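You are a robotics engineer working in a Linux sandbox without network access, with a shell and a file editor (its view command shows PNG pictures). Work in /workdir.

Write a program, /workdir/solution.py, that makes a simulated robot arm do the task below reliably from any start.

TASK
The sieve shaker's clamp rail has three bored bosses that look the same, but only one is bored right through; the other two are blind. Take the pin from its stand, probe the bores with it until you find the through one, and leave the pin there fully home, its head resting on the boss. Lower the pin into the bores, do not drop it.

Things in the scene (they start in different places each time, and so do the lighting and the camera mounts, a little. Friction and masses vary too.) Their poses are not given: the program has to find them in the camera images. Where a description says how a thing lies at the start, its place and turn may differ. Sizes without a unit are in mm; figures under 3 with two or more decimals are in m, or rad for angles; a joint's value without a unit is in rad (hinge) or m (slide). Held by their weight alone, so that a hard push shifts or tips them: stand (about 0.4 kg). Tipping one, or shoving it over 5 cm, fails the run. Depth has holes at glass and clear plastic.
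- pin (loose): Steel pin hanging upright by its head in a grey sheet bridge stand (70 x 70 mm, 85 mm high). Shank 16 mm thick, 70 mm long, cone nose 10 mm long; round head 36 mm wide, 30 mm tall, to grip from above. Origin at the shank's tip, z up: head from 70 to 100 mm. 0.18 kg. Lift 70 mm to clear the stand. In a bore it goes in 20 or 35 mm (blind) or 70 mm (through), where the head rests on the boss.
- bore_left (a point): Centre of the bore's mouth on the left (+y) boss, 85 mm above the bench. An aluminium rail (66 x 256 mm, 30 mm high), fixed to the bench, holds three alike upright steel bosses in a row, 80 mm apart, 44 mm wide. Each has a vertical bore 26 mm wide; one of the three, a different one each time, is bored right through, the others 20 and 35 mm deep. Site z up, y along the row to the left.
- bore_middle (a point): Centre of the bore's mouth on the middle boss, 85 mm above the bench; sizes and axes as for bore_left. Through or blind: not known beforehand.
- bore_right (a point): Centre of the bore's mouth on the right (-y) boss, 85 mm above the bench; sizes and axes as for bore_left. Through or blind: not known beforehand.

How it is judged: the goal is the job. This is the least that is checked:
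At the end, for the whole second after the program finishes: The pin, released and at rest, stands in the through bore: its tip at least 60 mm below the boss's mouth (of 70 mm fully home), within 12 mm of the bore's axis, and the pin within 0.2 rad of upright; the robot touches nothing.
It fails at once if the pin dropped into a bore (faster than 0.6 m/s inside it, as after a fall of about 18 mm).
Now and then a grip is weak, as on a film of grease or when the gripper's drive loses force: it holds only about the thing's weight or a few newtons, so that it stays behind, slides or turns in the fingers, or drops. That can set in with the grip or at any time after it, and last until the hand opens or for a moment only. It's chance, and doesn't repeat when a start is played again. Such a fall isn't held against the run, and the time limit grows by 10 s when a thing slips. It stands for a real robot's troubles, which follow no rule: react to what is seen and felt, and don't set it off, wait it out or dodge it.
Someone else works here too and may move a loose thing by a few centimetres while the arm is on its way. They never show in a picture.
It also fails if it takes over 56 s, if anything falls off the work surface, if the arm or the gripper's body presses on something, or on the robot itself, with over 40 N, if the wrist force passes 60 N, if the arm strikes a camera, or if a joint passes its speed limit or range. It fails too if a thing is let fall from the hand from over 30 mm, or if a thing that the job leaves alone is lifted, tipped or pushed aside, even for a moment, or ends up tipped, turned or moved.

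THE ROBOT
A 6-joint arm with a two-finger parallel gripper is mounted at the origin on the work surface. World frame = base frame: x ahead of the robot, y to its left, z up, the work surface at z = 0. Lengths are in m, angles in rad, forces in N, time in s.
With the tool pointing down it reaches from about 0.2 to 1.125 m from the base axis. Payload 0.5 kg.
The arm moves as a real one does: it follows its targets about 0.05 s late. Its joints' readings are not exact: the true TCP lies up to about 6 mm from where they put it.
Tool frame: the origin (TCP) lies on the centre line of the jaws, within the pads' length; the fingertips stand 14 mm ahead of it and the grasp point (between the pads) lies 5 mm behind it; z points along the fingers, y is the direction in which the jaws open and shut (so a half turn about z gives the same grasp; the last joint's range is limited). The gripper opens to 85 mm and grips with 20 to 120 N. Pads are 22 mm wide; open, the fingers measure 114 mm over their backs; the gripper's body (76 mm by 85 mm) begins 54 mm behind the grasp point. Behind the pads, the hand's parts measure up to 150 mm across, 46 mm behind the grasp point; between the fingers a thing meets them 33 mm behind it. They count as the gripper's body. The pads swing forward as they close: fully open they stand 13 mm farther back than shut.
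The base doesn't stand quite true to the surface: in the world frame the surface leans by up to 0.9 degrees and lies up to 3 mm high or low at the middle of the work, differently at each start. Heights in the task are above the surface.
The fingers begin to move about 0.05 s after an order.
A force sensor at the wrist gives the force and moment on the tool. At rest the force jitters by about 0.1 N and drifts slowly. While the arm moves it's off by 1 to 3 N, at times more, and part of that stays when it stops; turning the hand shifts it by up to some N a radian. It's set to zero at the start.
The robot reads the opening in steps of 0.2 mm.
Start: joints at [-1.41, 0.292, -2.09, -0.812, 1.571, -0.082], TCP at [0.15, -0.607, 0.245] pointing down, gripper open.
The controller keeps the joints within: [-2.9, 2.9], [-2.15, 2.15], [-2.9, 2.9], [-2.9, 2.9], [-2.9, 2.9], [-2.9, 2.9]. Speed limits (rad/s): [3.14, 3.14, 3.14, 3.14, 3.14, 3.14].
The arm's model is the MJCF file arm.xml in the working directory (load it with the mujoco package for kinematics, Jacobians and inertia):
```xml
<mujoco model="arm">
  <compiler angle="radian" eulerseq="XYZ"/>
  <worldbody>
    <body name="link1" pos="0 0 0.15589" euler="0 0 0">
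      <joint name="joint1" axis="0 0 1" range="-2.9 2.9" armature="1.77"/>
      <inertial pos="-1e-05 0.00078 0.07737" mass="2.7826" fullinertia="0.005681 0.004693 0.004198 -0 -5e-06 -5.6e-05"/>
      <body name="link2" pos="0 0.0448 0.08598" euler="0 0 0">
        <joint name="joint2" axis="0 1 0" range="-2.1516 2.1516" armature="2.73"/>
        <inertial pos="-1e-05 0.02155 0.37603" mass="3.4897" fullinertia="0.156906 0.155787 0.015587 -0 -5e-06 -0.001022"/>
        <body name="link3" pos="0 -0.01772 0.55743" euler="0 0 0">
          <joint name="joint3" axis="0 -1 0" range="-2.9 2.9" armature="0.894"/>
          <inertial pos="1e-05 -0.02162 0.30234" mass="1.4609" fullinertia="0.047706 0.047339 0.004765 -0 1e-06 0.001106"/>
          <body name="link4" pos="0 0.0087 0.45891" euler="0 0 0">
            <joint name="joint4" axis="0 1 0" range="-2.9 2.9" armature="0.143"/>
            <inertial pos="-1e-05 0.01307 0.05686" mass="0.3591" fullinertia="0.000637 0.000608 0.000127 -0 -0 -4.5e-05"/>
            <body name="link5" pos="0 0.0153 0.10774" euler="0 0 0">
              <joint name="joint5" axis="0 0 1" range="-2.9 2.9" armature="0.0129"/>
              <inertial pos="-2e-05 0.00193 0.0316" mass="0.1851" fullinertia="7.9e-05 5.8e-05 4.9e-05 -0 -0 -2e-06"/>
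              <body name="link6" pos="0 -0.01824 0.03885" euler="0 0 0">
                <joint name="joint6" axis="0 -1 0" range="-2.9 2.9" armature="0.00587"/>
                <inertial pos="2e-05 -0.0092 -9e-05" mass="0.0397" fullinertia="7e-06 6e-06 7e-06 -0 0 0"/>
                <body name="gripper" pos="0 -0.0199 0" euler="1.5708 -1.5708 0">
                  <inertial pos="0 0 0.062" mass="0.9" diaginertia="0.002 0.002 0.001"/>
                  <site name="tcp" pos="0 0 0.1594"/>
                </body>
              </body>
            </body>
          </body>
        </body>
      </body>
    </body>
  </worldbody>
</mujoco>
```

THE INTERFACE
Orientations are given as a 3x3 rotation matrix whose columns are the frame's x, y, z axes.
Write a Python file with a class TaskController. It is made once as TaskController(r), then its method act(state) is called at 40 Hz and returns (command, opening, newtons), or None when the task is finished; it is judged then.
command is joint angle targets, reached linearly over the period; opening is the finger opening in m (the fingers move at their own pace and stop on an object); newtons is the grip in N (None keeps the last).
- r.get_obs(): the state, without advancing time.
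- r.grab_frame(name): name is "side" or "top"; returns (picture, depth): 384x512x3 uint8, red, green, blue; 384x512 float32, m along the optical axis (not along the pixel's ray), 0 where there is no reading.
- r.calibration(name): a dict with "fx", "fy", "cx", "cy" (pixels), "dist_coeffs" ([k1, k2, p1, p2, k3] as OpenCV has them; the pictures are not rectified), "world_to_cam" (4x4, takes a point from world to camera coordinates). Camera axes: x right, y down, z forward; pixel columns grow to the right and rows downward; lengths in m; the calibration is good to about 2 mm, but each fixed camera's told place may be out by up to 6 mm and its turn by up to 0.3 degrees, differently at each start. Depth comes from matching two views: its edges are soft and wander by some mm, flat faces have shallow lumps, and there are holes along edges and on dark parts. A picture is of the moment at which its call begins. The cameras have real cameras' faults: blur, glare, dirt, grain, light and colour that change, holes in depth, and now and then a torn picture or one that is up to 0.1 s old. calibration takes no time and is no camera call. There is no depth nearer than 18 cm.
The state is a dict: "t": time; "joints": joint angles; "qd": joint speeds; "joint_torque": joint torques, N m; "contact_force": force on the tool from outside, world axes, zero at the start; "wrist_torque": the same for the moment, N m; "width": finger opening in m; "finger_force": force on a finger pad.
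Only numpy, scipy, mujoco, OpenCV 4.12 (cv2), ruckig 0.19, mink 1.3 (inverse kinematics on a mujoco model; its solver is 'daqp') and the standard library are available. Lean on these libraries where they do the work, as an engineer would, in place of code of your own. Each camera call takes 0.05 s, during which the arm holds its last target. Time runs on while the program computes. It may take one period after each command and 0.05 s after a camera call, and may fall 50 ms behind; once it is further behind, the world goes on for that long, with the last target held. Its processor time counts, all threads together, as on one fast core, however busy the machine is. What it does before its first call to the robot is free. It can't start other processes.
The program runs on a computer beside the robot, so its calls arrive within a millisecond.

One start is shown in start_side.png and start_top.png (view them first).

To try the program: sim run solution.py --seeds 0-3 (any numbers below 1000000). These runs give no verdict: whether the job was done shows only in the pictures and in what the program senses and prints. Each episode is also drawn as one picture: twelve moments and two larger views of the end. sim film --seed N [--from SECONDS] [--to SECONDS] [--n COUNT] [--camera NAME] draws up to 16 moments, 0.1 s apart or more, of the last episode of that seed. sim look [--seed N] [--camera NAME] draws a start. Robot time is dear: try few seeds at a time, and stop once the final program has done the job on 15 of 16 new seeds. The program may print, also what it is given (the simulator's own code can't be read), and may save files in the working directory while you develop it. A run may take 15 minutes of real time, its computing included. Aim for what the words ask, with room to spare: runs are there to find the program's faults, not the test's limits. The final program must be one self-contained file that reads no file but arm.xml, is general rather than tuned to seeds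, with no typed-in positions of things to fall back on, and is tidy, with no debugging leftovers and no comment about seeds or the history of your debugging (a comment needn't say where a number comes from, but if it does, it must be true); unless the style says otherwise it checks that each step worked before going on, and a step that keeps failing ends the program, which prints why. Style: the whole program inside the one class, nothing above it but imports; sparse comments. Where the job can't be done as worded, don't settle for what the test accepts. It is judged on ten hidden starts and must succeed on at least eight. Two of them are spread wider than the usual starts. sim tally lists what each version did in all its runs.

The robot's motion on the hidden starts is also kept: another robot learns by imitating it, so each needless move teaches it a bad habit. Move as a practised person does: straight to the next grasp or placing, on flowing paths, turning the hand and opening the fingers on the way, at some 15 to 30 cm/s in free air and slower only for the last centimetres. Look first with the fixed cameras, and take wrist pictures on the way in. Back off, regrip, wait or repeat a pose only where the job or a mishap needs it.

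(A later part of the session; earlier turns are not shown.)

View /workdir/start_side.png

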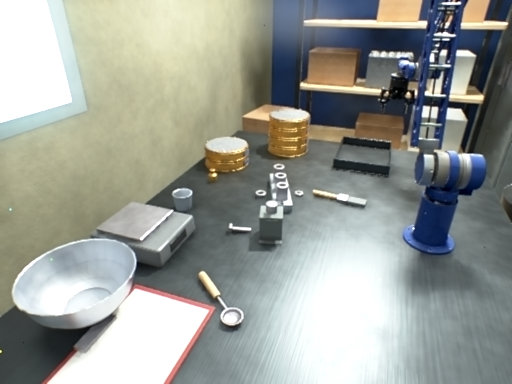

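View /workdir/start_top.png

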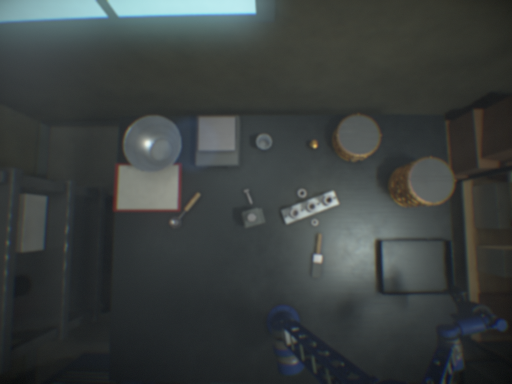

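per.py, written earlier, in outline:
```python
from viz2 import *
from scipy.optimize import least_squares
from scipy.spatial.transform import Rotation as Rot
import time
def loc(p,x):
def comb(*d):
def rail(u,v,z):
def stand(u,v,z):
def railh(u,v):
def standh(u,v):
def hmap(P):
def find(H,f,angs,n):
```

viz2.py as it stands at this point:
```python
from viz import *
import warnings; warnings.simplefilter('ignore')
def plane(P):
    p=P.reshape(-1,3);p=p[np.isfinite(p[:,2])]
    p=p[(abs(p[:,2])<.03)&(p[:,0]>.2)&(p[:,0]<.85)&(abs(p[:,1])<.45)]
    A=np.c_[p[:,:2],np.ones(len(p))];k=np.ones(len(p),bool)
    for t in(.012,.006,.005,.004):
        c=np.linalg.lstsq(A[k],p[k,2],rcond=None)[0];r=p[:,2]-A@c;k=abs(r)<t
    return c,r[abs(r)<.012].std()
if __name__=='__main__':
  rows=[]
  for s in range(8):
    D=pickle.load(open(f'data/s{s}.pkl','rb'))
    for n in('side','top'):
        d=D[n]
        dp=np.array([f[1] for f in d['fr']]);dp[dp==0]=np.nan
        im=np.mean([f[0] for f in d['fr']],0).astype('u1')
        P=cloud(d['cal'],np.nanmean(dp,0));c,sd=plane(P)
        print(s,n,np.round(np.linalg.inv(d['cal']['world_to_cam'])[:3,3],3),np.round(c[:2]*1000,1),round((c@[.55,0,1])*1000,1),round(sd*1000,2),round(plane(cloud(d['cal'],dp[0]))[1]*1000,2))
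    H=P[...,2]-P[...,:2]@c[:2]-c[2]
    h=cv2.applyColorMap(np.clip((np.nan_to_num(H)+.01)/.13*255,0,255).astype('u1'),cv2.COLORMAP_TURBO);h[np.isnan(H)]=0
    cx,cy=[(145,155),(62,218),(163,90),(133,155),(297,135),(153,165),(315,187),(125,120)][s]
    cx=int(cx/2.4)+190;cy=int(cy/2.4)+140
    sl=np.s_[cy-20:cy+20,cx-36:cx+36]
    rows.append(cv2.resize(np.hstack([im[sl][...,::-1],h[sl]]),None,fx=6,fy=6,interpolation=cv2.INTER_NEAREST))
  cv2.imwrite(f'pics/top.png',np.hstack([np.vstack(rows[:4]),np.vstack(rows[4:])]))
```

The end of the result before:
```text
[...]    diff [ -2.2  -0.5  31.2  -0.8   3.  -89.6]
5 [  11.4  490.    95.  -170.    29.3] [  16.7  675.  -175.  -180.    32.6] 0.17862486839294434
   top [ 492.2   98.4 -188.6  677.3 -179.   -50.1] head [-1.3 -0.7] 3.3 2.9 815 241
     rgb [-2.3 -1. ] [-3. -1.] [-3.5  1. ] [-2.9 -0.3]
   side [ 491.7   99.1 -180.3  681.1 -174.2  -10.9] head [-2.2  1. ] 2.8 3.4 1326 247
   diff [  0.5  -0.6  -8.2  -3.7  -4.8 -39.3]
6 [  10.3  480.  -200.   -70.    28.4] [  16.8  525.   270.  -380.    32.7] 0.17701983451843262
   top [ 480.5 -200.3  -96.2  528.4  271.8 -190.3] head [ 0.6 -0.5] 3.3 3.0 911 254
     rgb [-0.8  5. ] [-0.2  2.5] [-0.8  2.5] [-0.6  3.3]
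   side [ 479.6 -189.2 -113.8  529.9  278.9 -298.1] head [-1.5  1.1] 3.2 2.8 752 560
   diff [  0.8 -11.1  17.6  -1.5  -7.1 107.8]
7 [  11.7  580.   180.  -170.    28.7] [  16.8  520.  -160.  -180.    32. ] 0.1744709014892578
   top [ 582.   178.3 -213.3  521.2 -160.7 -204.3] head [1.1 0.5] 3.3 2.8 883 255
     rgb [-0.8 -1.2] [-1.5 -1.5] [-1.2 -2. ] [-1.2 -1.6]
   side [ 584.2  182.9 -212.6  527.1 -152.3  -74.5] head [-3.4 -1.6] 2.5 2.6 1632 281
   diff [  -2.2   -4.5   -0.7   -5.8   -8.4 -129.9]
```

```bash
cd /workdir; cat > base.py <<'E'
import cv2
import mujoco
import numpy as np
import ruckig
from scipy.optimize import least_squares
from scipy.spatial.transform import Rotation


class TaskController:
    DT = 0.025
    UP = np.array([0.0, 0.0, 1.0])
    MIDDLE = np.array([0.55, 0.0, 0.0])
    GRID, CORNER, CELLS = 0.005, np.array([0.1, -0.7]), (200, 280)
    def __init__(self, r):
        self.r = r
        self.model = mujoco.MjModel.from_xml_path("arm.xml")
        self.data = mujoco.MjData(self.model)
        self.opening, self.newtons = 0.085, 40.0
        self.steps = self.run()

    def act(self, state):
        self.state = state
        self.log.append(np.r_[state['t'],self.fk(state['joints'])[0],state['contact_force'],state['wrist_torque'],state['width'],state['finger_force'],self.opening])
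        return next(self.steps, None)

    def fk(self, q):
        self.data.qpos[:] = q
        mujoco.mj_kinematics(self.model, self.data)
        return self.data.site_xpos[0].copy(), self.data.site_xmat[0].reshape(3, 3).copy()

    def ik(self, p, R, q):
        J = np.zeros((6, 6))
        for _ in range(3):
            p0, R0 = self.fk(q)
            mujoco.mj_comPos(self.model, self.data)
            mujoco.mj_jacSite(self.model, self.data, J[:3], J[3:], 0)
            e = np.r_[p - p0, Rotation.from_matrix(R @ R0.T).as_rotvec()]
            q = q + J.T @ np.linalg.solve(J @ J.T + 1e-6 * np.eye(6), e)
        return q
    def send(self):
        x=np.array(self.inp.current_position)
        R=self.lean@Rotation.from_euler('ZYX',[x[3],x[4],np.pi]).as_matrix()
        self.q=self.ik(self.lean@(x[:3]-self.MIDDLE)+self.MIDDLE,R,self.q)
        return self.q,self.opening,self.newtons
    def go(self,x,v=.25,near=0,stop=None):
        self.inp.target_position=list(x);self.inp.max_velocity=[v]*3+[1.5]*2
        while True:
            res=self.otg.update(self.inp,self.out);self.out.pass_to_input(self.inp)
            yield self.send()
            if stop and stop():
                self.inp.current_velocity=[0]*5;self.inp.current_acceleration=[0]*5;return True
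            if res!=ruckig.Result.Working or np.linalg.norm((np.array(self.inp.current_position)-x)[:3])<near: return False
    def wait(self,n):
        for _ in range(n): yield self.send()
    def tcp(self): return self.lean.T@(self.fk(self.state['joints'])[0]-self.MIDDLE)+self.MIDDLE
    log=[]
    def snap(self,k,n=3):
        self.D[k]=dict(st=self.r.get_obs(),**{c:dict(cal=self.r.calibration(c),fr=[self.r.grab_frame(c) for _ in range(n)]) for c in('top','side')})
    def run(self):
        import sys,pickle;sys.path.insert(0,'/workdir')
        import per
        self.D={};self.snap('start');cs=[];o={};m=self.MIDDLE;PP={}
        for n in('top','side'):
            d=self.D['start'][n]
            dp=np.array([f[1] for f in d['fr']]);dp[dp==0]=np.nan
            PP[n]=per.cloud(d['cal'],np.nanmean(dp,0));cs.append(per.plane(PP[n])[0])
        cm=np.mean(cs,0);self.lean=Rotation.from_rotvec([cm[1],-cm[0],0]).as_matrix()
        for n,c in zip(('top','side'),cs):
            R=Rotation.from_rotvec([c[1],-c[0],0]).as_matrix()
            P=(PP[n]-m-[0,0,c@[.55,0,1]])@R+m
            if n=='top':
                H=per.hmap(P);a=per.find(H,per.railh,np.arange(-1.57,1.57,.1),31);b=per.find(H,per.standh,np.arange(-.78,.78,.2),17)
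                xr=np.array(a[1:4]);xs=np.array(b[1:4])
            xr=per.fit(P,per.rail,xr)[0];xs=per.fit(P,per.stand,xs,.06)[0];o[n]=(xr,xs)
        print(o,self.r.get_obs()['t']);self.D['o']=o;self.D['lean']=self.lean
        xr,xs=o['top']
        self.q=self.state['joints'];p,R=self.fk(self.q);print(p,R)
        self.otg=ruckig.Ruckig(5,self.DT);self.inp=ruckig.InputParameter(5);self.out=ruckig.OutputParameter(5)
        yaw=np.arctan2(R[1,0],R[0,0])
        self.inp.current_position=list(self.tcp())+[yaw,0];self.inp.max_acceleration=[1]*3+[4]*2;self.inp.max_jerk=[8]*3+[30]*2
        yaw=(np.pi/2+.3-yaw+np.pi/2)%np.pi-np.pi/2+yaw
        yield from self.go(np.r_[xs[:2],.16,yaw,0]);yield from self.wait(6);self.snap('hover')
        print('hover',self.state['t'])
        f0=self.state['contact_force']
        hit=yield from self.go(np.r_[xs[:2],.108,yaw,0],.06,stop=lambda:(self.state['contact_force']-f0)[2]>6);yield from self.wait(8)
        print('close',self.state['t'],hit)
        if not hit:
          for w in np.arange(.085,.025,-.001):
            self.opening=w;yield self.send()
          self.opening=0;yield from self.wait(10)
          yield from self.go(np.r_[xs[:2],.2,yaw,0],.12);yield from self.wait(10);self.snap('lift')
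          print('lifted',self.state['t'])
          yield from self.go(np.r_[xr[:2],.2,yaw,0]);yield from self.wait(10);self.snap('over')
          f0=self.state['contact_force']
          hit=yield from self.go(np.r_[xr[:2],.16,yaw,0],.02,stop=lambda:np.linalg.norm(self.state['contact_force']-f0)>4);yield from self.wait(10)
          print('in',hit,self.tcp(),self.state['t'])
          if not hit:
            hit=yield from self.go(np.r_[xr[:2],.1,yaw,0],.02,stop=lambda:np.linalg.norm(self.state['contact_force']-f0)>4);yield from self.wait(10)
            print('in',hit,self.tcp(),self.state['t'])
        self.D['log']=np.array(self.log)
        f='data/e%d.pkl'%(xr[0]*1e4);print(f);pickle.dump(self.D,open(f,'wb'))
E
sim run base.py --seeds 0-2
```

```text
seed 0: ran (16.51 s, 0.23 s of it while the program computed)
  peaks (forces smoothed over 0.04 s; joint_speed as a share of its limit): {'wrist_N': 5.62, 'joint_speed': 0.21}
  printed:
    {'top': (array([ 0.52185369,  0.12283273, -0.37406318]), array([ 0.63906887, -0.09477753,  0.23772074])), 'side': (array([ 0.52137687,  0.12104381, -0.35788068]), array([ 0.64024222, -0.09231714,  0.32551998]))} 0.5333
    [ 0.15015604 -0.60594363  0.24419746] [[ 2.40424625e-01 -9.70667734e-01 -3.86587473e-04]
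     [-9.70664703e-01 -2.40424844e-01  2.43494732e-03]
     [-2.45647003e-03 -2.10174483e-04 -9.99996961e-01]]
    hover 3.1083
    close 4.6583 False
    lifted 7.6833
    in False [0.52165842 0.1231185  0.15964231] 12.1583
    in True [0.52275234 0.12266297 0.10585917] 15.2083
    data/e5218.pkl
seed 1: ran (14.55 s, 0.25 s of it while the program computed)
  peaks (forces smoothed over 0.04 s; joint_speed as a share of its limit): {'wrist_N': 5.17, 'joint_speed': 0.21}
  printed:
    {'top': (array([0.40431363, 0.25532528, 0.36284234]), array([ 0.45495333, -0.04139032, -0.22536024])), 'side': (array([0.40111566, 0.25374653, 0.3579891 ]), array([ 0.46067517, -0.04646606, -0.1467409 ]))} 0.55
    [ 0.15013906 -0.6058966   0.24414772] [[ 2.40396177e-01 -9.70674772e-01 -4.07036326e-04]
     [-9.70671503e-01 -2.40396427e-01  2.52806789e-03]
     [-2.55178180e-03 -2.12639294e-04 -9.99996722e-01]]
    hover 3.35
    close 4.9 False
    lifted 7.925
    in False [0.40417989 0.25529411 0.15964686] 12.725
    in True [0.40485023 0.25559118 0.15601402] 13.25
    data/e4043.pkl
seed 2: ran (16.67 s, 0.23 s of it while the program computed)
  peaks (forces smoothed over 0.04 s; joint_speed as a share of its limit): {'wrist_N': 9.48, 'joint_speed': 0.19}
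  printed:
    {'top': (array([0.63061075, 0.11338104, 0.27313717]), array([ 0.58549362, -0.23543232,  0.484152  ])), 'side': (array([0.63068699, 0.11717423, 0.27862418]), array([ 0.58431904, -0.23094325,  0.39934651]))} 0.525
    [ 0.15015766 -0.60588495  0.24414522] [[ 2.40422462e-01 -9.70668262e-01 -4.06589442e-04]
     [-9.70664959e-01 -2.40422709e-01  2.54141545e-03]
     [-2.56462465e-03 -2.16351235e-04 -9.99996688e-01]]
    hover 2.8
    close 4.35 False
    lifted 7.375
    in False [0.63049883 0.11327471 0.1596268 ] 12.375
    in True [0.63133765 0.11347628 0.10690233] 15.375
    data/e6306.pkl
seed 0 drawn, picture: /workdir/pics/film_11_0.png
seed 1 drawn, picture: /workdir/pics/film_11_1.png
seed 2 drawn, picture: /workdir/pics/film_11_2.png
3 run
```

```bash
cd /workdir; python3 -c "import matplotlib" ; cat > viz3.py <<'E'
from viz2 import *
rows=[]
for f in('e5218','e4043','e6306'):
    D=pickle.load(open(f'data/{f}.pkl','rb'));row=[]
    for k,n,p in(('hover','side',np.r_[D['o']['top'][1][:2],.18]),('over','side',np.r_[D['o']['top'][0][:2],.18]),('hover','top',np.r_[D['o']['top'][1][:2],.18])):
        d=D[k][n];c=d['cal']
        dp=np.array([f[1] for f in d['fr']]);dp[dp==0]=np.nan
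        im=np.mean([f[0] for f in d['fr']],0).astype('u1')
        dd=np.nanmean(dp,0)
        q=c['world_to_cam']@np.r_[p,1];cx=int(q[0]/q[2]*c['fx']+c['cx']);cy=int(q[1]/q[2]*c['fy']+c['cy'])
        h=cv2.applyColorMap(np.clip((np.nan_to_num(dd)-q[2])/(.3 if n=='side' else .6)*255+128,0,255).astype('u1'),cv2.COLORMAP_TURBO);h[np.isnan(dd)]=0
        sl=np.s_[cy-50:cy+45,cx-32:cx+32]
        row.append(cv2.resize(np.hstack([im[sl][...,::-1],h[sl]]),None,fx=5,fy=5,interpolation=cv2.INTER_NEAREST))
    rows.append(np.hstack(row))
cv2.imwrite('pics/a.png',np.vstack(rows))
E
python3 viz3.py; python3 -c "
import pickle,numpy as np
np.set_printoptions(precision=2,suppress=True,linewidth=200,threshold=100000)
for f in('e5218','e4043','e6306'):
    L=pickle.load(open(f'data/{f}.pkl','rb'))['log']*[1,1e3,1e3,1e3,1,1,1,1e3,1e3,1e3,1e3,1,1e3]
    i=np.argmax(L[:,-1]<55);print(f);print(L[5:i:14]);print(L[i:i+45:2]);print(L[i+45::22]);print(L[-16::2])
"
```

View /workdir/pics/a.png

View /workdir/pics/film_11_0.png

```text
e5218
[[   0.66  150.27 -606.05  244.5    -0.99   -0.07   -0.22  -12.24   43.36    1.14   85.03    0.     85.  ]
 [   1.01  207.93 -548.13  228.19    0.26    0.36   -0.54    2.34    9.2    21.28   85.03    0.     85.  ]
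 [   1.36  292.41 -460.29  215.65   -0.32    1.39   -0.82    7.55  -12.71    7.9    85.03    0.     85.  ]
 [   1.71  376.79 -372.76  206.44    0.08    0.42   -0.1    16.27   25.33   -4.33   85.03    0.     85.  ]
 [   2.06  457.46 -282.26  192.64   -0.26    0.08   -0.31    0.62   28.41   -6.5    85.03    0.     85.  ]
 [   2.41  541.51 -195.41  180.08    0.18    0.08   -0.48    3.69   18.37    1.03   85.03    0.     85.  ]
 [   2.76  623.3  -112.    167.85    1.43    1.83   -0.87   68.95  -60.25    7.14   85.03    0.     85.  ]
 [   3.11  638.59  -95.82  159.2     0.22    0.44   -0.25    3.95    2.47    5.11   85.03    0.     85.  ]
 [   3.76  642.59  -96.65  147.71    0.09    0.17    0.05    7.24  -21.45   -6.22   85.03    0.     85.  ]
 [   4.11  639.85  -95.93  124.78    0.01    0.12    0.04    2.71   11.67   -3.2    85.03    0.     85.  ]
 [   4.46  638.92  -95.71  106.05   -0.09    0.22   -0.79    3.59   10.3    -1.48   85.03    0.     85.  ]
 [   4.81  639.01  -95.74  105.99   -0.3     0.01   -0.16   10.53    2.17    0.2    82.29    0.     80.  ]
 [   5.16  639.01  -95.73  105.98   -0.4     0.01   -0.26    1.25    5.31   -2.72   68.15    0.     66.  ]]
[[   5.43  639.01  -95.73  105.99   -0.27    0.09   -0.19   -7.41    0.75    9.03   57.18    0.     55.  ]
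 [   5.48  639.01  -95.73  105.99   -0.26    0.06   -0.12    6.72   10.72    3.12   55.28    0.     53.  ]
 [   5.53  639.01  -95.73  105.99   -0.23   -0.03   -0.24   -0.16    7.29    2.8    53.17    0.     51.  ]
 [   5.58  639.01  -95.74  105.99   -0.27    0.     -0.14   -0.2    12.89   -9.31   51.27    0.     49.  ]
 [   5.63  639.01  -95.73  105.99   -0.35    0.02   -0.09   -6.72   11.3    13.2    49.16    0.     47.  ]
 [   5.68  639.01  -95.73  105.99   -0.21   -0.     -0.07   -2.32    0.3    -6.34   47.26    0.     45.  ]
 [   5.73  639.01  -95.73  105.99   -0.23   -0.04    0.02    3.85    5.73   -1.7    45.15    0.     43.  ]
 [   5.78  639.01  -95.73  105.99   -0.27   -0.05   -0.14    1.17    3.88    3.24   43.26    0.     41.  ]
 [   5.83  639.01  -95.73  105.99   -0.26    0.03   -0.2    -0.95   19.01    2.86   41.15    0.     39.  ]
 [   5.88  639.01  -95.73  105.99   -0.25   -0.01   -0.1    -1.59   15.56    1.63   39.25    0.     37.  ]
 [   5.93  639.01  -95.73  105.98   -0.21    0.12   -0.19    0.58    5.63   -1.4    37.14    0.     35.  ]
 [   5.98  639.11  -95.76  106.13    0.03   -0.07    0.26  -35.75  -22.78   -2.85   35.45   16.98   33.  ]
 [   6.03  639.19  -95.77  106.2    -1.34    0.41    5.06   61.    218.98    8.41   34.81   39.72   31.  ]
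 [   6.08  639.19  -95.77  106.2    -1.53    0.55    5.46   79.5   240.71   22.09   34.81   39.72   29.  ]
 [   6.13  639.19  -95.77  106.2    -1.45    0.45    5.38   74.38  232.86   -7.95   34.81   39.72   27.  ]
 [   6.18  639.18  -95.77  106.15    0.49    0.21    1.91   48.27 -213.12  -14.9    34.81   40.14    0.  ]
 [   6.23  639.19  -95.76  106.14    0.25    0.13    2.42   10.75 -142.37    3.48   34.81   40.13    0.  ]
 [   6.28  639.19  -95.77  106.15    0.26    0.16    2.17    2.06 -160.04    0.75   34.81   40.13    0.  ]
 [   6.33  639.19  -95.76  106.15    0.4     0.14    2.28   21.08 -157.28   -1.83   34.81   40.13    0.  ]
 [   6.38  639.18  -95.76  106.15    0.37    0.19    2.26   17.94 -156.11   -8.81   34.81   40.13    0.  ]
 [   6.43  639.18  -95.77  106.14    0.34    0.15    2.33   10.75 -154.97    6.02   34.81   40.13    0.  ]
 [   6.48  639.19  -95.77  106.15    0.34    0.2     2.3    17.59 -175.56    2.72   34.81   40.13    0.  ]
 [   6.53  639.    -95.73  106.2     0.06   -0.12   -2.06  -15.87  -68.11    1.8    34.81   39.96    0.  ]]
[[  6.56 638.68 -95.66 106.44  -0.82   0.    -3.54  12.81  21.32   6.91  34.81  40.04   0.  ]
 [  7.11 639.02 -95.73 171.16  -0.47   0.65  -2.03   3.77  -5.46 -12.97  34.81  40.06   0.  ]
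 [  7.66 640.02 -95.98 200.65   0.08   0.3   -2.68   7.   -12.21   8.46  34.81  40.06   0.  ]
 [  8.51 597.4  -27.08 197.66  -0.35   1.42  -2.35  27.1  -10.73   3.98  34.81  40.07   0.  ]
 [  9.06 533.94 106.02 199.59  -1.18   0.94  -2.1  109.49  29.43   7.15  34.81  40.06   0.  ]
 [  9.91 522.35 120.92 200.9   -0.35  -0.01  -2.09   3.1    4.32   5.65  34.81  40.06   0.  ]
 [ 10.46 522.43 121.23 190.66  -0.07   0.45  -2.63   2.     2.71   5.56  34.81  40.07   0.  ]
 [ 11.01 522.27 121.21 178.49  -0.06   0.2   -2.54   4.69  -6.87   5.26  34.81  40.07   0.  ]
 [ 11.56 522.26 121.2  167.53  -0.35   0.26  -2.27  16.8    4.64   3.01  34.81  40.07   0.  ]
 [ 12.11 522.01 121.65 160.83   0.23   0.1   -2.5    1.04  -3.95  -9.62  34.81  40.07   0.  ]
 [ 12.66 522.12 121.66 153.04   0.12   0.22  -2.17   2.96  12.87   8.73  34.81  40.07   0.  ]
 [ 13.21 522.16 121.66 142.02  -0.04  -0.01  -2.15   8.13  10.26  11.89  34.81  40.07   0.  ]
 [ 13.76 522.16 121.67 131.03   0.04   0.08  -2.46   3.55   5.85  -3.02  34.81  40.07   0.  ]
 [ 14.31 522.16 121.59 120.03  -0.42   0.34  -2.12  18.23   6.14   0.12  34.81  40.07   0.  ]
 [ 14.86 522.17 121.59 109.03  -0.34  -0.02  -2.42  -4.64   7.01   6.54  34.81  40.07   0.  ]]
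[[ 14.83 522.17 121.59 109.53  -0.35   0.08  -2.39   0.74  -2.73 -12.23  34.81  40.07   0.  ]
 [ 14.88 522.16 121.59 108.52  -0.12  -0.18  -2.5   -5.82   9.04   5.12  34.81  40.07   0.  ]
 [ 14.93 522.17 121.58 107.53  -0.07   0.06  -2.43  18.05  -3.68   3.05  34.81  40.07   0.  ]
 [ 14.98 522.81 121.68 107.18  -1.46   0.33   4.31  18.97 177.23   6.9   34.81  40.86   0.  ]
 [ 15.03 523.   121.69 107.04  -1.44  -0.22   4.3  -30.1  226.28  13.94  34.81  41.03   0.  ]
 [ 15.08 522.99 121.69 107.03  -1.23  -0.06   3.8  -31.27 155.76  -3.51  34.81  41.     0.  ]
 [ 15.13 522.99 121.69 107.04  -1.18  -0.15   3.93 -56.92 171.12  10.32  34.81  41.     0.  ]
 [ 15.18 523.   121.69 107.04  -1.26  -0.12   3.9  -51.55 168.18  15.73  34.81  41.     0.  ]]
e4043
[[   0.68  149.73 -605.78  244.15   -0.26   -0.19    0.02  -29.19   33.97    3.67   85.03    0.     85.  ]
 [   1.02  188.26 -545.9   228.23   -0.23    0.03    0.06    3.48  -12.25   -3.91   85.03    0.     85.  ]
 [   1.38  233.66 -458.09  217.41    0.54    0.62    0.39   -9.95   -5.95    5.95   85.03    0.     85.  ]
 [   1.73  278.67 -370.77  206.27   -0.45    0.14   -0.08    5.76   -5.15    0.18   85.03    0.     85.  ]
 [   2.08  323.84 -283.45  195.      0.66    0.27   -0.23    1.04  -15.88    7.78   85.03    0.     85.  ]
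 [   2.42  369.64 -196.44  187.74   -0.06   -0.19    0.21   -4.63  -11.42   -0.55   85.03    0.     85.  ]
 [   2.77  410.68 -107.24  174.17   -0.53    0.35    0.64    7.8    -2.11   -0.23   85.03    0.     85.  ]
 [   3.12  452.27  -42.3   163.09    1.07    0.97    0.03   62.22  -67.64   13.41   85.03    0.     85.  ]
 [   3.77  457.57  -41.2   160.89    0.06    0.83   -0.06   34.72   -8.33   -6.83   85.03    0.     85.  ]
 [   4.12  458.73  -41.43  141.16    0.16    0.04   -0.14    7.64   10.78   -3.14   85.03    0.     85.  ]
 [   4.47  456.92  -41.07  119.55    0.07   -0.03    0.03   -0.62   -2.73    2.36   85.03    0.     85.  ]
 [   4.83  456.21  -41.1   108.4     0.26    0.56    0.06    8.63   -9.42   11.33   85.03    0.     85.  ]
 [   5.17  456.16  -41.58  108.4     0.12    0.29    0.24   -4.11  -15.97    1.3    77.23    0.     75.  ]
 [   5.53  456.16  -41.53  108.39    0.13    0.22    0.31   -3.6   -21.28    8.65   63.3     0.     61.  ]]
[[   5.67  456.16  -41.53  108.39    0.05    0.36    0.33   14.14  -21.06   11.69   57.18    0.     55.  ]
 [   5.72  456.16  -41.52  108.39   -0.01    0.28    0.34    6.42   -6.3    10.49   55.28    0.     53.  ]
 [   5.78  456.17  -41.53  108.4    -0.08    0.36    0.35    2.3   -17.29   15.78   53.17    0.     51.  ]
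 [   5.83  456.17  -41.53  108.4     0.07    0.12    0.39   12.02  -17.2    -0.45   51.27    0.     49.  ]
 [   5.88  456.17  -41.52  108.39   -0.04    0.18    0.3     2.54   -5.38    4.39   49.16    0.     47.  ]
 [   5.92  456.17  -41.53  108.4    -0.03    0.28    0.24    7.28  -15.9    -1.25   47.26    0.     45.  ]
 [   5.97  456.17  -41.53  108.39   -0.08    0.3     0.33    4.16   -8.44   -5.98   45.15    0.     43.  ]
 [   6.03  456.17  -41.53  108.39   -0.06    0.23    0.21   -3.4    -8.41    7.36   43.26    0.     41.  ]
 [   6.08  456.26  -41.5   108.44    0.77    0.27    1.29   -7.39  -61.02    0.08   41.15    0.     39.  ]
 [   6.12  456.24  -41.45  108.43    0.49    0.6     0.55   14.06  -55.31   -8.91   39.25    0.     37.  ]
 [   6.17  456.24  -41.43  108.53    0.09    0.62    0.85   20.74  -19.92   -0.49   37.14    0.     35.  ]
 [   6.22  456.38  -41.41  108.83    1.04    0.73   -0.     35.5  -257.83    0.8    35.45   15.42   33.  ]
 [   6.28  456.37  -41.41  109.      0.59    0.64   -1.33   60.74 -186.05   -4.02   34.81   40.18   31.  ]
 [   6.33  456.37  -41.42  109.05    0.32    0.64   -1.58   59.15 -125.47    2.71   34.81   40.18   29.  ]
 [   6.38  456.38  -41.42  109.06    0.16    0.71   -1.52   42.77 -117.16    7.97   34.81   40.18   27.  ]
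 [   6.42  456.37  -41.42  109.06    0.31    0.7    -1.53   53.26 -123.14   -2.9    34.81   40.18    0.  ]
 [   6.47  456.37  -41.42  109.06    0.31    0.68   -1.52   54.15 -138.5    -8.     34.81   40.18    0.  ]
 [   6.53  456.37  -41.42  109.06    0.28    0.55   -1.61   45.34 -129.81   -9.46   34.81   40.18    0.  ]
 [   6.58  456.37  -41.42  109.06    0.12    0.7    -1.51   39.64 -112.95  -12.72   34.81   40.18    0.  ]
 [   6.62  456.37  -41.42  109.06    0.25    0.78   -1.52   48.17 -120.26  -13.24   34.81   40.18    0.  ]
 [   6.67  456.37  -41.42  109.06    0.27    0.62   -1.65   35.01 -119.07   -2.41   34.81   40.18    0.  ]
 [   6.72  456.38  -41.42  109.07    0.34    0.57   -1.81   57.03 -129.7    -3.26   34.81   40.18    0.  ]
 [   6.78  456.4   -41.44  109.74    0.1     0.33   -1.78    6.79  -58.04   -3.24   34.81   40.18    0.  ]]
[[   6.8   456.19  -41.36  110.4     1.64    0.97   -2.69   90.15 -291.07    9.9    34.81   40.17    0.  ]
 [   7.35  453.59  -40.86  171.21   -0.45   -0.22   -1.43    6.02  -29.5    -3.62   34.81   40.18    0.  ]
 [   7.9   456.89  -41.53  201.78    0.42    0.11   -1.49    4.44   -7.02   -3.73   34.81   40.19    0.  ]
 [   8.75  445.16   28.83  200.33    0.43    0.33   -1.52   18.02  -15.65   10.11   35.24   20.52    0.  ]
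 [   9.3   422.97  166.5   203.47    0.67    0.79   -1.35    9.94  -32.4    13.45   35.24   20.53    0.  ]
 [   9.85  406.98  254.43  203.45   -0.42    0.04   -1.41    4.06    3.24  -17.38   35.24   20.52    0.  ]
 [  10.7   409.58  255.95  198.73    0.19    0.17   -1.58   21.41   -1.85    1.82   35.24   20.52    0.  ]
 [  11.25  407.07  255.32  186.27    0.23    0.05   -1.55   15.59    0.86   24.75   35.24   20.52    0.  ]
 [  11.8   406.81  255.19  175.18    0.04    0.19   -1.79   15.14  -13.59    7.92   35.24   20.52    0.  ]
 [  12.35  406.65  255.21  164.19    0.3    -0.03   -1.44    4.72  -10.9     5.23   35.24   20.52    0.  ]
 [  12.9   407.16  255.45  161.48    0.85    0.56   -0.93    8.47  -20.48    8.25   35.24   20.52    0.  ]]
[[ 12.88 407.09 255.42 161.86   0.39   0.47  -0.82  18.27 -25.96   5.84  35.24  20.52   0.  ]
 [ 12.93 407.09 255.42 160.94   0.49   0.37  -0.96   8.67 -19.82  14.32  35.24  20.52   0.  ]
 [ 12.97 406.83 255.29 159.71   0.32   0.22  -1.05  -0.12  -0.87  10.23  35.24  20.56   0.  ]
 [ 13.03 407.16 255.45 159.01  -0.55  -0.07   2.65 -70.43 183.16  -1.71  35.24  20.68   0.  ]
 [ 13.07 407.14 255.44 158.45  -0.27   0.19   2.27 -48.74 118.94   4.35  35.24  20.54   0.  ]
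 [ 13.12 407.11 255.43 158.34  -0.11   0.15   2.4  -22.24 114.62  -0.9   35.24  20.52   0.  ]
 [ 13.18 407.11 255.44 158.35  -0.22   0.06   2.25 -32.97 110.74   3.06  35.24  20.52   0.  ]
 [ 13.22 407.12 255.44 158.35  -0.2    0.07   2.22 -26.71  89.16   4.62  35.24  20.52   0.  ]]
e6306
[[   0.65  150.95 -604.04  242.94    0.56    0.04    0.26  -20.49  -15.26    4.75   85.03    0.     85.  ]
 [   1.    208.39 -552.58  224.79    0.      0.23    0.5    -3.96    0.7    17.03   85.03    0.     85.  ]
 [   1.35  296.83 -480.05  210.17   -0.69   -0.37   -0.96   -7.87    0.73    3.3    85.03    0.     85.  ]
 [   1.7   384.98 -408.16  200.93    0.07   -0.64   -0.43  -12.74   -2.41    5.92   85.03    0.     85.  ]
 [   2.05  469.35 -332.77  182.62    0.14   -0.92    0.02   -6.5     2.14    1.78   85.03    0.     85.  ]
 [   2.4   556.08 -261.47  167.68    0.05    0.44    0.32   15.88  -32.63  -12.9    85.03    0.     85.  ]
 [   2.75  583.25 -236.51  157.33    0.24   -0.29    0.15  -12.41    5.34    6.36   85.03    0.     85.  ]
 [   3.4   587.32 -238.57  149.43    0.43   -0.13    0.03    5.31    9.65    4.06   85.03    0.     85.  ]
 [   3.75  585.4  -237.6   126.48   -0.42   -0.01    0.4    -6.2     6.68    7.12   85.03    0.     85.  ]
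 [   4.1   584.59 -237.19  105.87    0.41   -0.44   -0.36  -17.89   -0.66   -6.33   85.03    0.     85.  ]
 [   4.45  584.8  -236.32  104.56    0.36   -0.13    0.42  -14.03    8.24    9.86   84.19    0.     82.  ]
 [   4.8   584.81 -236.28  104.56    0.4    -0.14    0.44    3.47   15.17    6.79   70.26    0.     68.  ]]
[[   5.12  584.81 -236.28  104.56    0.51   -0.2     0.38   16.96   20.68    7.23   57.18    0.     55.  ]
 [   5.17  584.81 -236.27  104.56    0.4    -0.04    0.38   -2.81   21.5     7.23   55.28    0.     53.  ]
 [   5.22  584.81 -236.28  104.56    0.36   -0.12    0.35   -0.53    4.04   14.55   53.17    0.     51.  ]
 [   5.28  584.81 -236.27  104.56    0.42   -0.21    0.45   -7.82   20.37    6.46   51.27    0.     49.  ]
 [   5.33  584.81 -236.28  104.56    0.49   -0.18    0.46   -5.5    -1.11    5.74   49.16    0.     47.  ]
 [   5.38  584.81 -236.28  104.56    0.41   -0.03    0.42   10.27   16.04   -2.13   47.26    0.     45.  ]
 [   5.42  584.81 -236.28  104.56    0.39   -0.1     0.43    2.77    9.88   -4.02   45.15    0.     43.  ]
 [   5.47  584.8  -236.28  104.56    0.48   -0.16    0.46  -12.81   10.68    2.45   43.26    0.     41.  ]
 [   5.53  584.81 -236.28  104.56    0.3    -0.15    0.41    3.28   20.54   -2.17   41.15    0.     39.  ]
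 [   5.58  584.81 -236.28  104.57    0.31   -0.12    0.46   -9.13   22.96   13.49   39.25    0.     37.  ]
 [   5.62  584.77 -236.35  104.56    0.26   -0.35    0.35   -9.32   21.89    3.29   37.14    0.     35.  ]
 [   5.67  584.86 -236.41  104.67    0.8    -0.33    0.65    2.63  -17.32    0.48   35.45   15.6    33.  ]
 [   5.72  584.92 -236.46  104.76   -0.47    0.18    5.8    72.21  162.06    2.4    34.81   39.32   31.  ]
 [   5.78  584.92 -236.46  104.76   -0.6     0.17    5.97   82.35  178.91    0.85   34.81   39.32   29.  ]
 [   5.83  584.92 -236.46  104.76   -0.51    0.16    6.04   74.14  173.33   12.91   34.81   39.32   27.  ]
 [   5.88  584.93 -236.45  104.76   -0.58    0.26    6.02   71.98  173.22    3.19   34.81   39.32    0.  ]
 [   5.92  584.93 -236.46  104.77   -0.73    0.15    6.08   80.61  166.46    4.7    34.81   39.32    0.  ]
 [   5.97  584.93 -236.45  104.76   -0.56    0.17    6.02   86.96  169.45  -12.56   34.81   39.32    0.  ]
 [   6.03  584.93 -236.46  104.76   -0.53    0.19    6.03   81.47  175.53   15.77   34.81   39.32    0.  ]
 [   6.08  584.93 -236.46  104.76   -0.51    0.13    6.08   73.65  171.72   12.11   34.81   39.32    0.  ]
 [   6.12  584.93 -236.46  104.76   -0.51    0.18    5.99   73.31  185.72   -8.12   34.81   39.32    0.  ]
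 [   6.17  584.93 -236.45  104.77   -0.57    0.2     6.1    76.78  167.01    5.69   34.81   39.32    0.  ]
 [   6.22  584.69 -236.34  104.84    0.24   -0.18   -1.36   -7.33   27.84    9.68   34.81   39.94    0.  ]]
[[   6.25  584.53 -236.25  105.19    0.57   -0.48   -1.9    -0.69   -1.68   -1.89   34.81   39.94    0.  ]
 [   6.8   584.58 -236.27  169.77    0.97    0.07   -1.69   -1.06   -1.26    9.74   34.81   39.94    0.  ]
 [   7.35  585.37 -236.68  199.18   -0.46   -0.06   -1.42   -8.25   -0.59    5.29   34.81   39.94    0.  ]
 [   8.2   596.8  -168.13  195.19    0.17   -0.34   -1.38    9.82  -11.36    2.15   34.81   39.95    0.  ]
 [   8.75  611.35  -29.55  196.46    0.91   -0.33   -2.39   -3.01  -10.98    7.81   34.81   39.95    0.  ]
 [   9.3   624.94  100.79  203.12    0.16    0.67   -1.39   92.94   -7.55   -0.47   34.81   39.95    0.  ]
 [  10.15  629.37  110.78  200.56   -0.19   -0.43   -1.45    0.33    1.89   10.44   34.81   39.95    0.  ]
 [  10.7   630.85  111.49  190.39    0.52    0.45   -1.41   -0.04   26.21   -0.93   34.81   39.95    0.  ]
 [  11.25  629.75  111.45  178.55   -0.26   -0.14   -1.28   11.24   12.09  -13.02   34.81   39.95    0.  ]
 [  11.8   629.79  111.45  167.52    0.18   -0.14   -0.95    5.66   12.45    2.08   34.81   39.95    0.  ]
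 [  12.35  629.7   111.45  161.31    0.33   -0.25   -1.59    6.5     8.     17.41   34.81   39.95    0.  ]
 [  12.9   629.87  111.46  153.03   -0.21   -0.14   -1.42    0.61   13.84    7.23   34.81   39.95    0.  ]
 [  13.45  629.96  111.53  142.03   -0.3    -0.61   -1.35   -1.19   -3.41   10.89   34.81   39.95    0.  ]
 [  14.    629.93  112.08  131.03   -0.05   -0.29   -1.73   -3.82   -8.57    7.26   34.81   39.95    0.  ]
 [  14.55  630.    112.17  120.03   -0.12   -0.06   -1.59   12.56    4.16   -5.24   34.81   39.95    0.  ]
 [  15.1   630.08  112.18  109.03   -0.61    0.47   -1.31   -1.85    9.53  -10.69   34.81   39.95    0.  ]]
[[ 15.   630.06 112.17 111.02  -0.21   0.08  -1.34  -2.84  11.01   6.62  34.81  39.95   0.  ]
 [ 15.05 630.07 112.18 110.03  -0.11   0.16  -1.28  -5.53  -2.31 -12.02  34.81  39.95   0.  ]
 [ 15.1  630.08 112.18 109.03  -0.61   0.47  -1.31  -1.85   9.53 -10.69  34.81  39.95   0.  ]
 [ 15.15 630.55 112.22 108.57  -0.89  -0.05   4.88 -28.68 252.14  17.96  34.81  40.5    0.  ]
 [ 15.2  630.79 112.24 108.59  -1.29  -0.07   4.14 -35.01 265.56  -2.86  34.81  40.53   0.  ]
 [ 15.25 630.8  112.25 108.59  -1.01  -0.12   4.08 -13.39 202.38   2.6   34.81  40.52   0.  ]
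 [ 15.3  630.79 112.24 108.58  -0.97  -0.03   4.05   0.6  195.17   3.56  34.81  40.52   0.  ]
 [ 15.35 630.8  112.25 108.59  -1.06  -0.06   3.97  -4.   191.13  20.64  34.81  40.52   0.  ]]
Traceback (most recent call last):
  File "<string>", line 1, in <module>
    import matplotlib
ModuleNotFoundError: No module named 'matplotlib'
```

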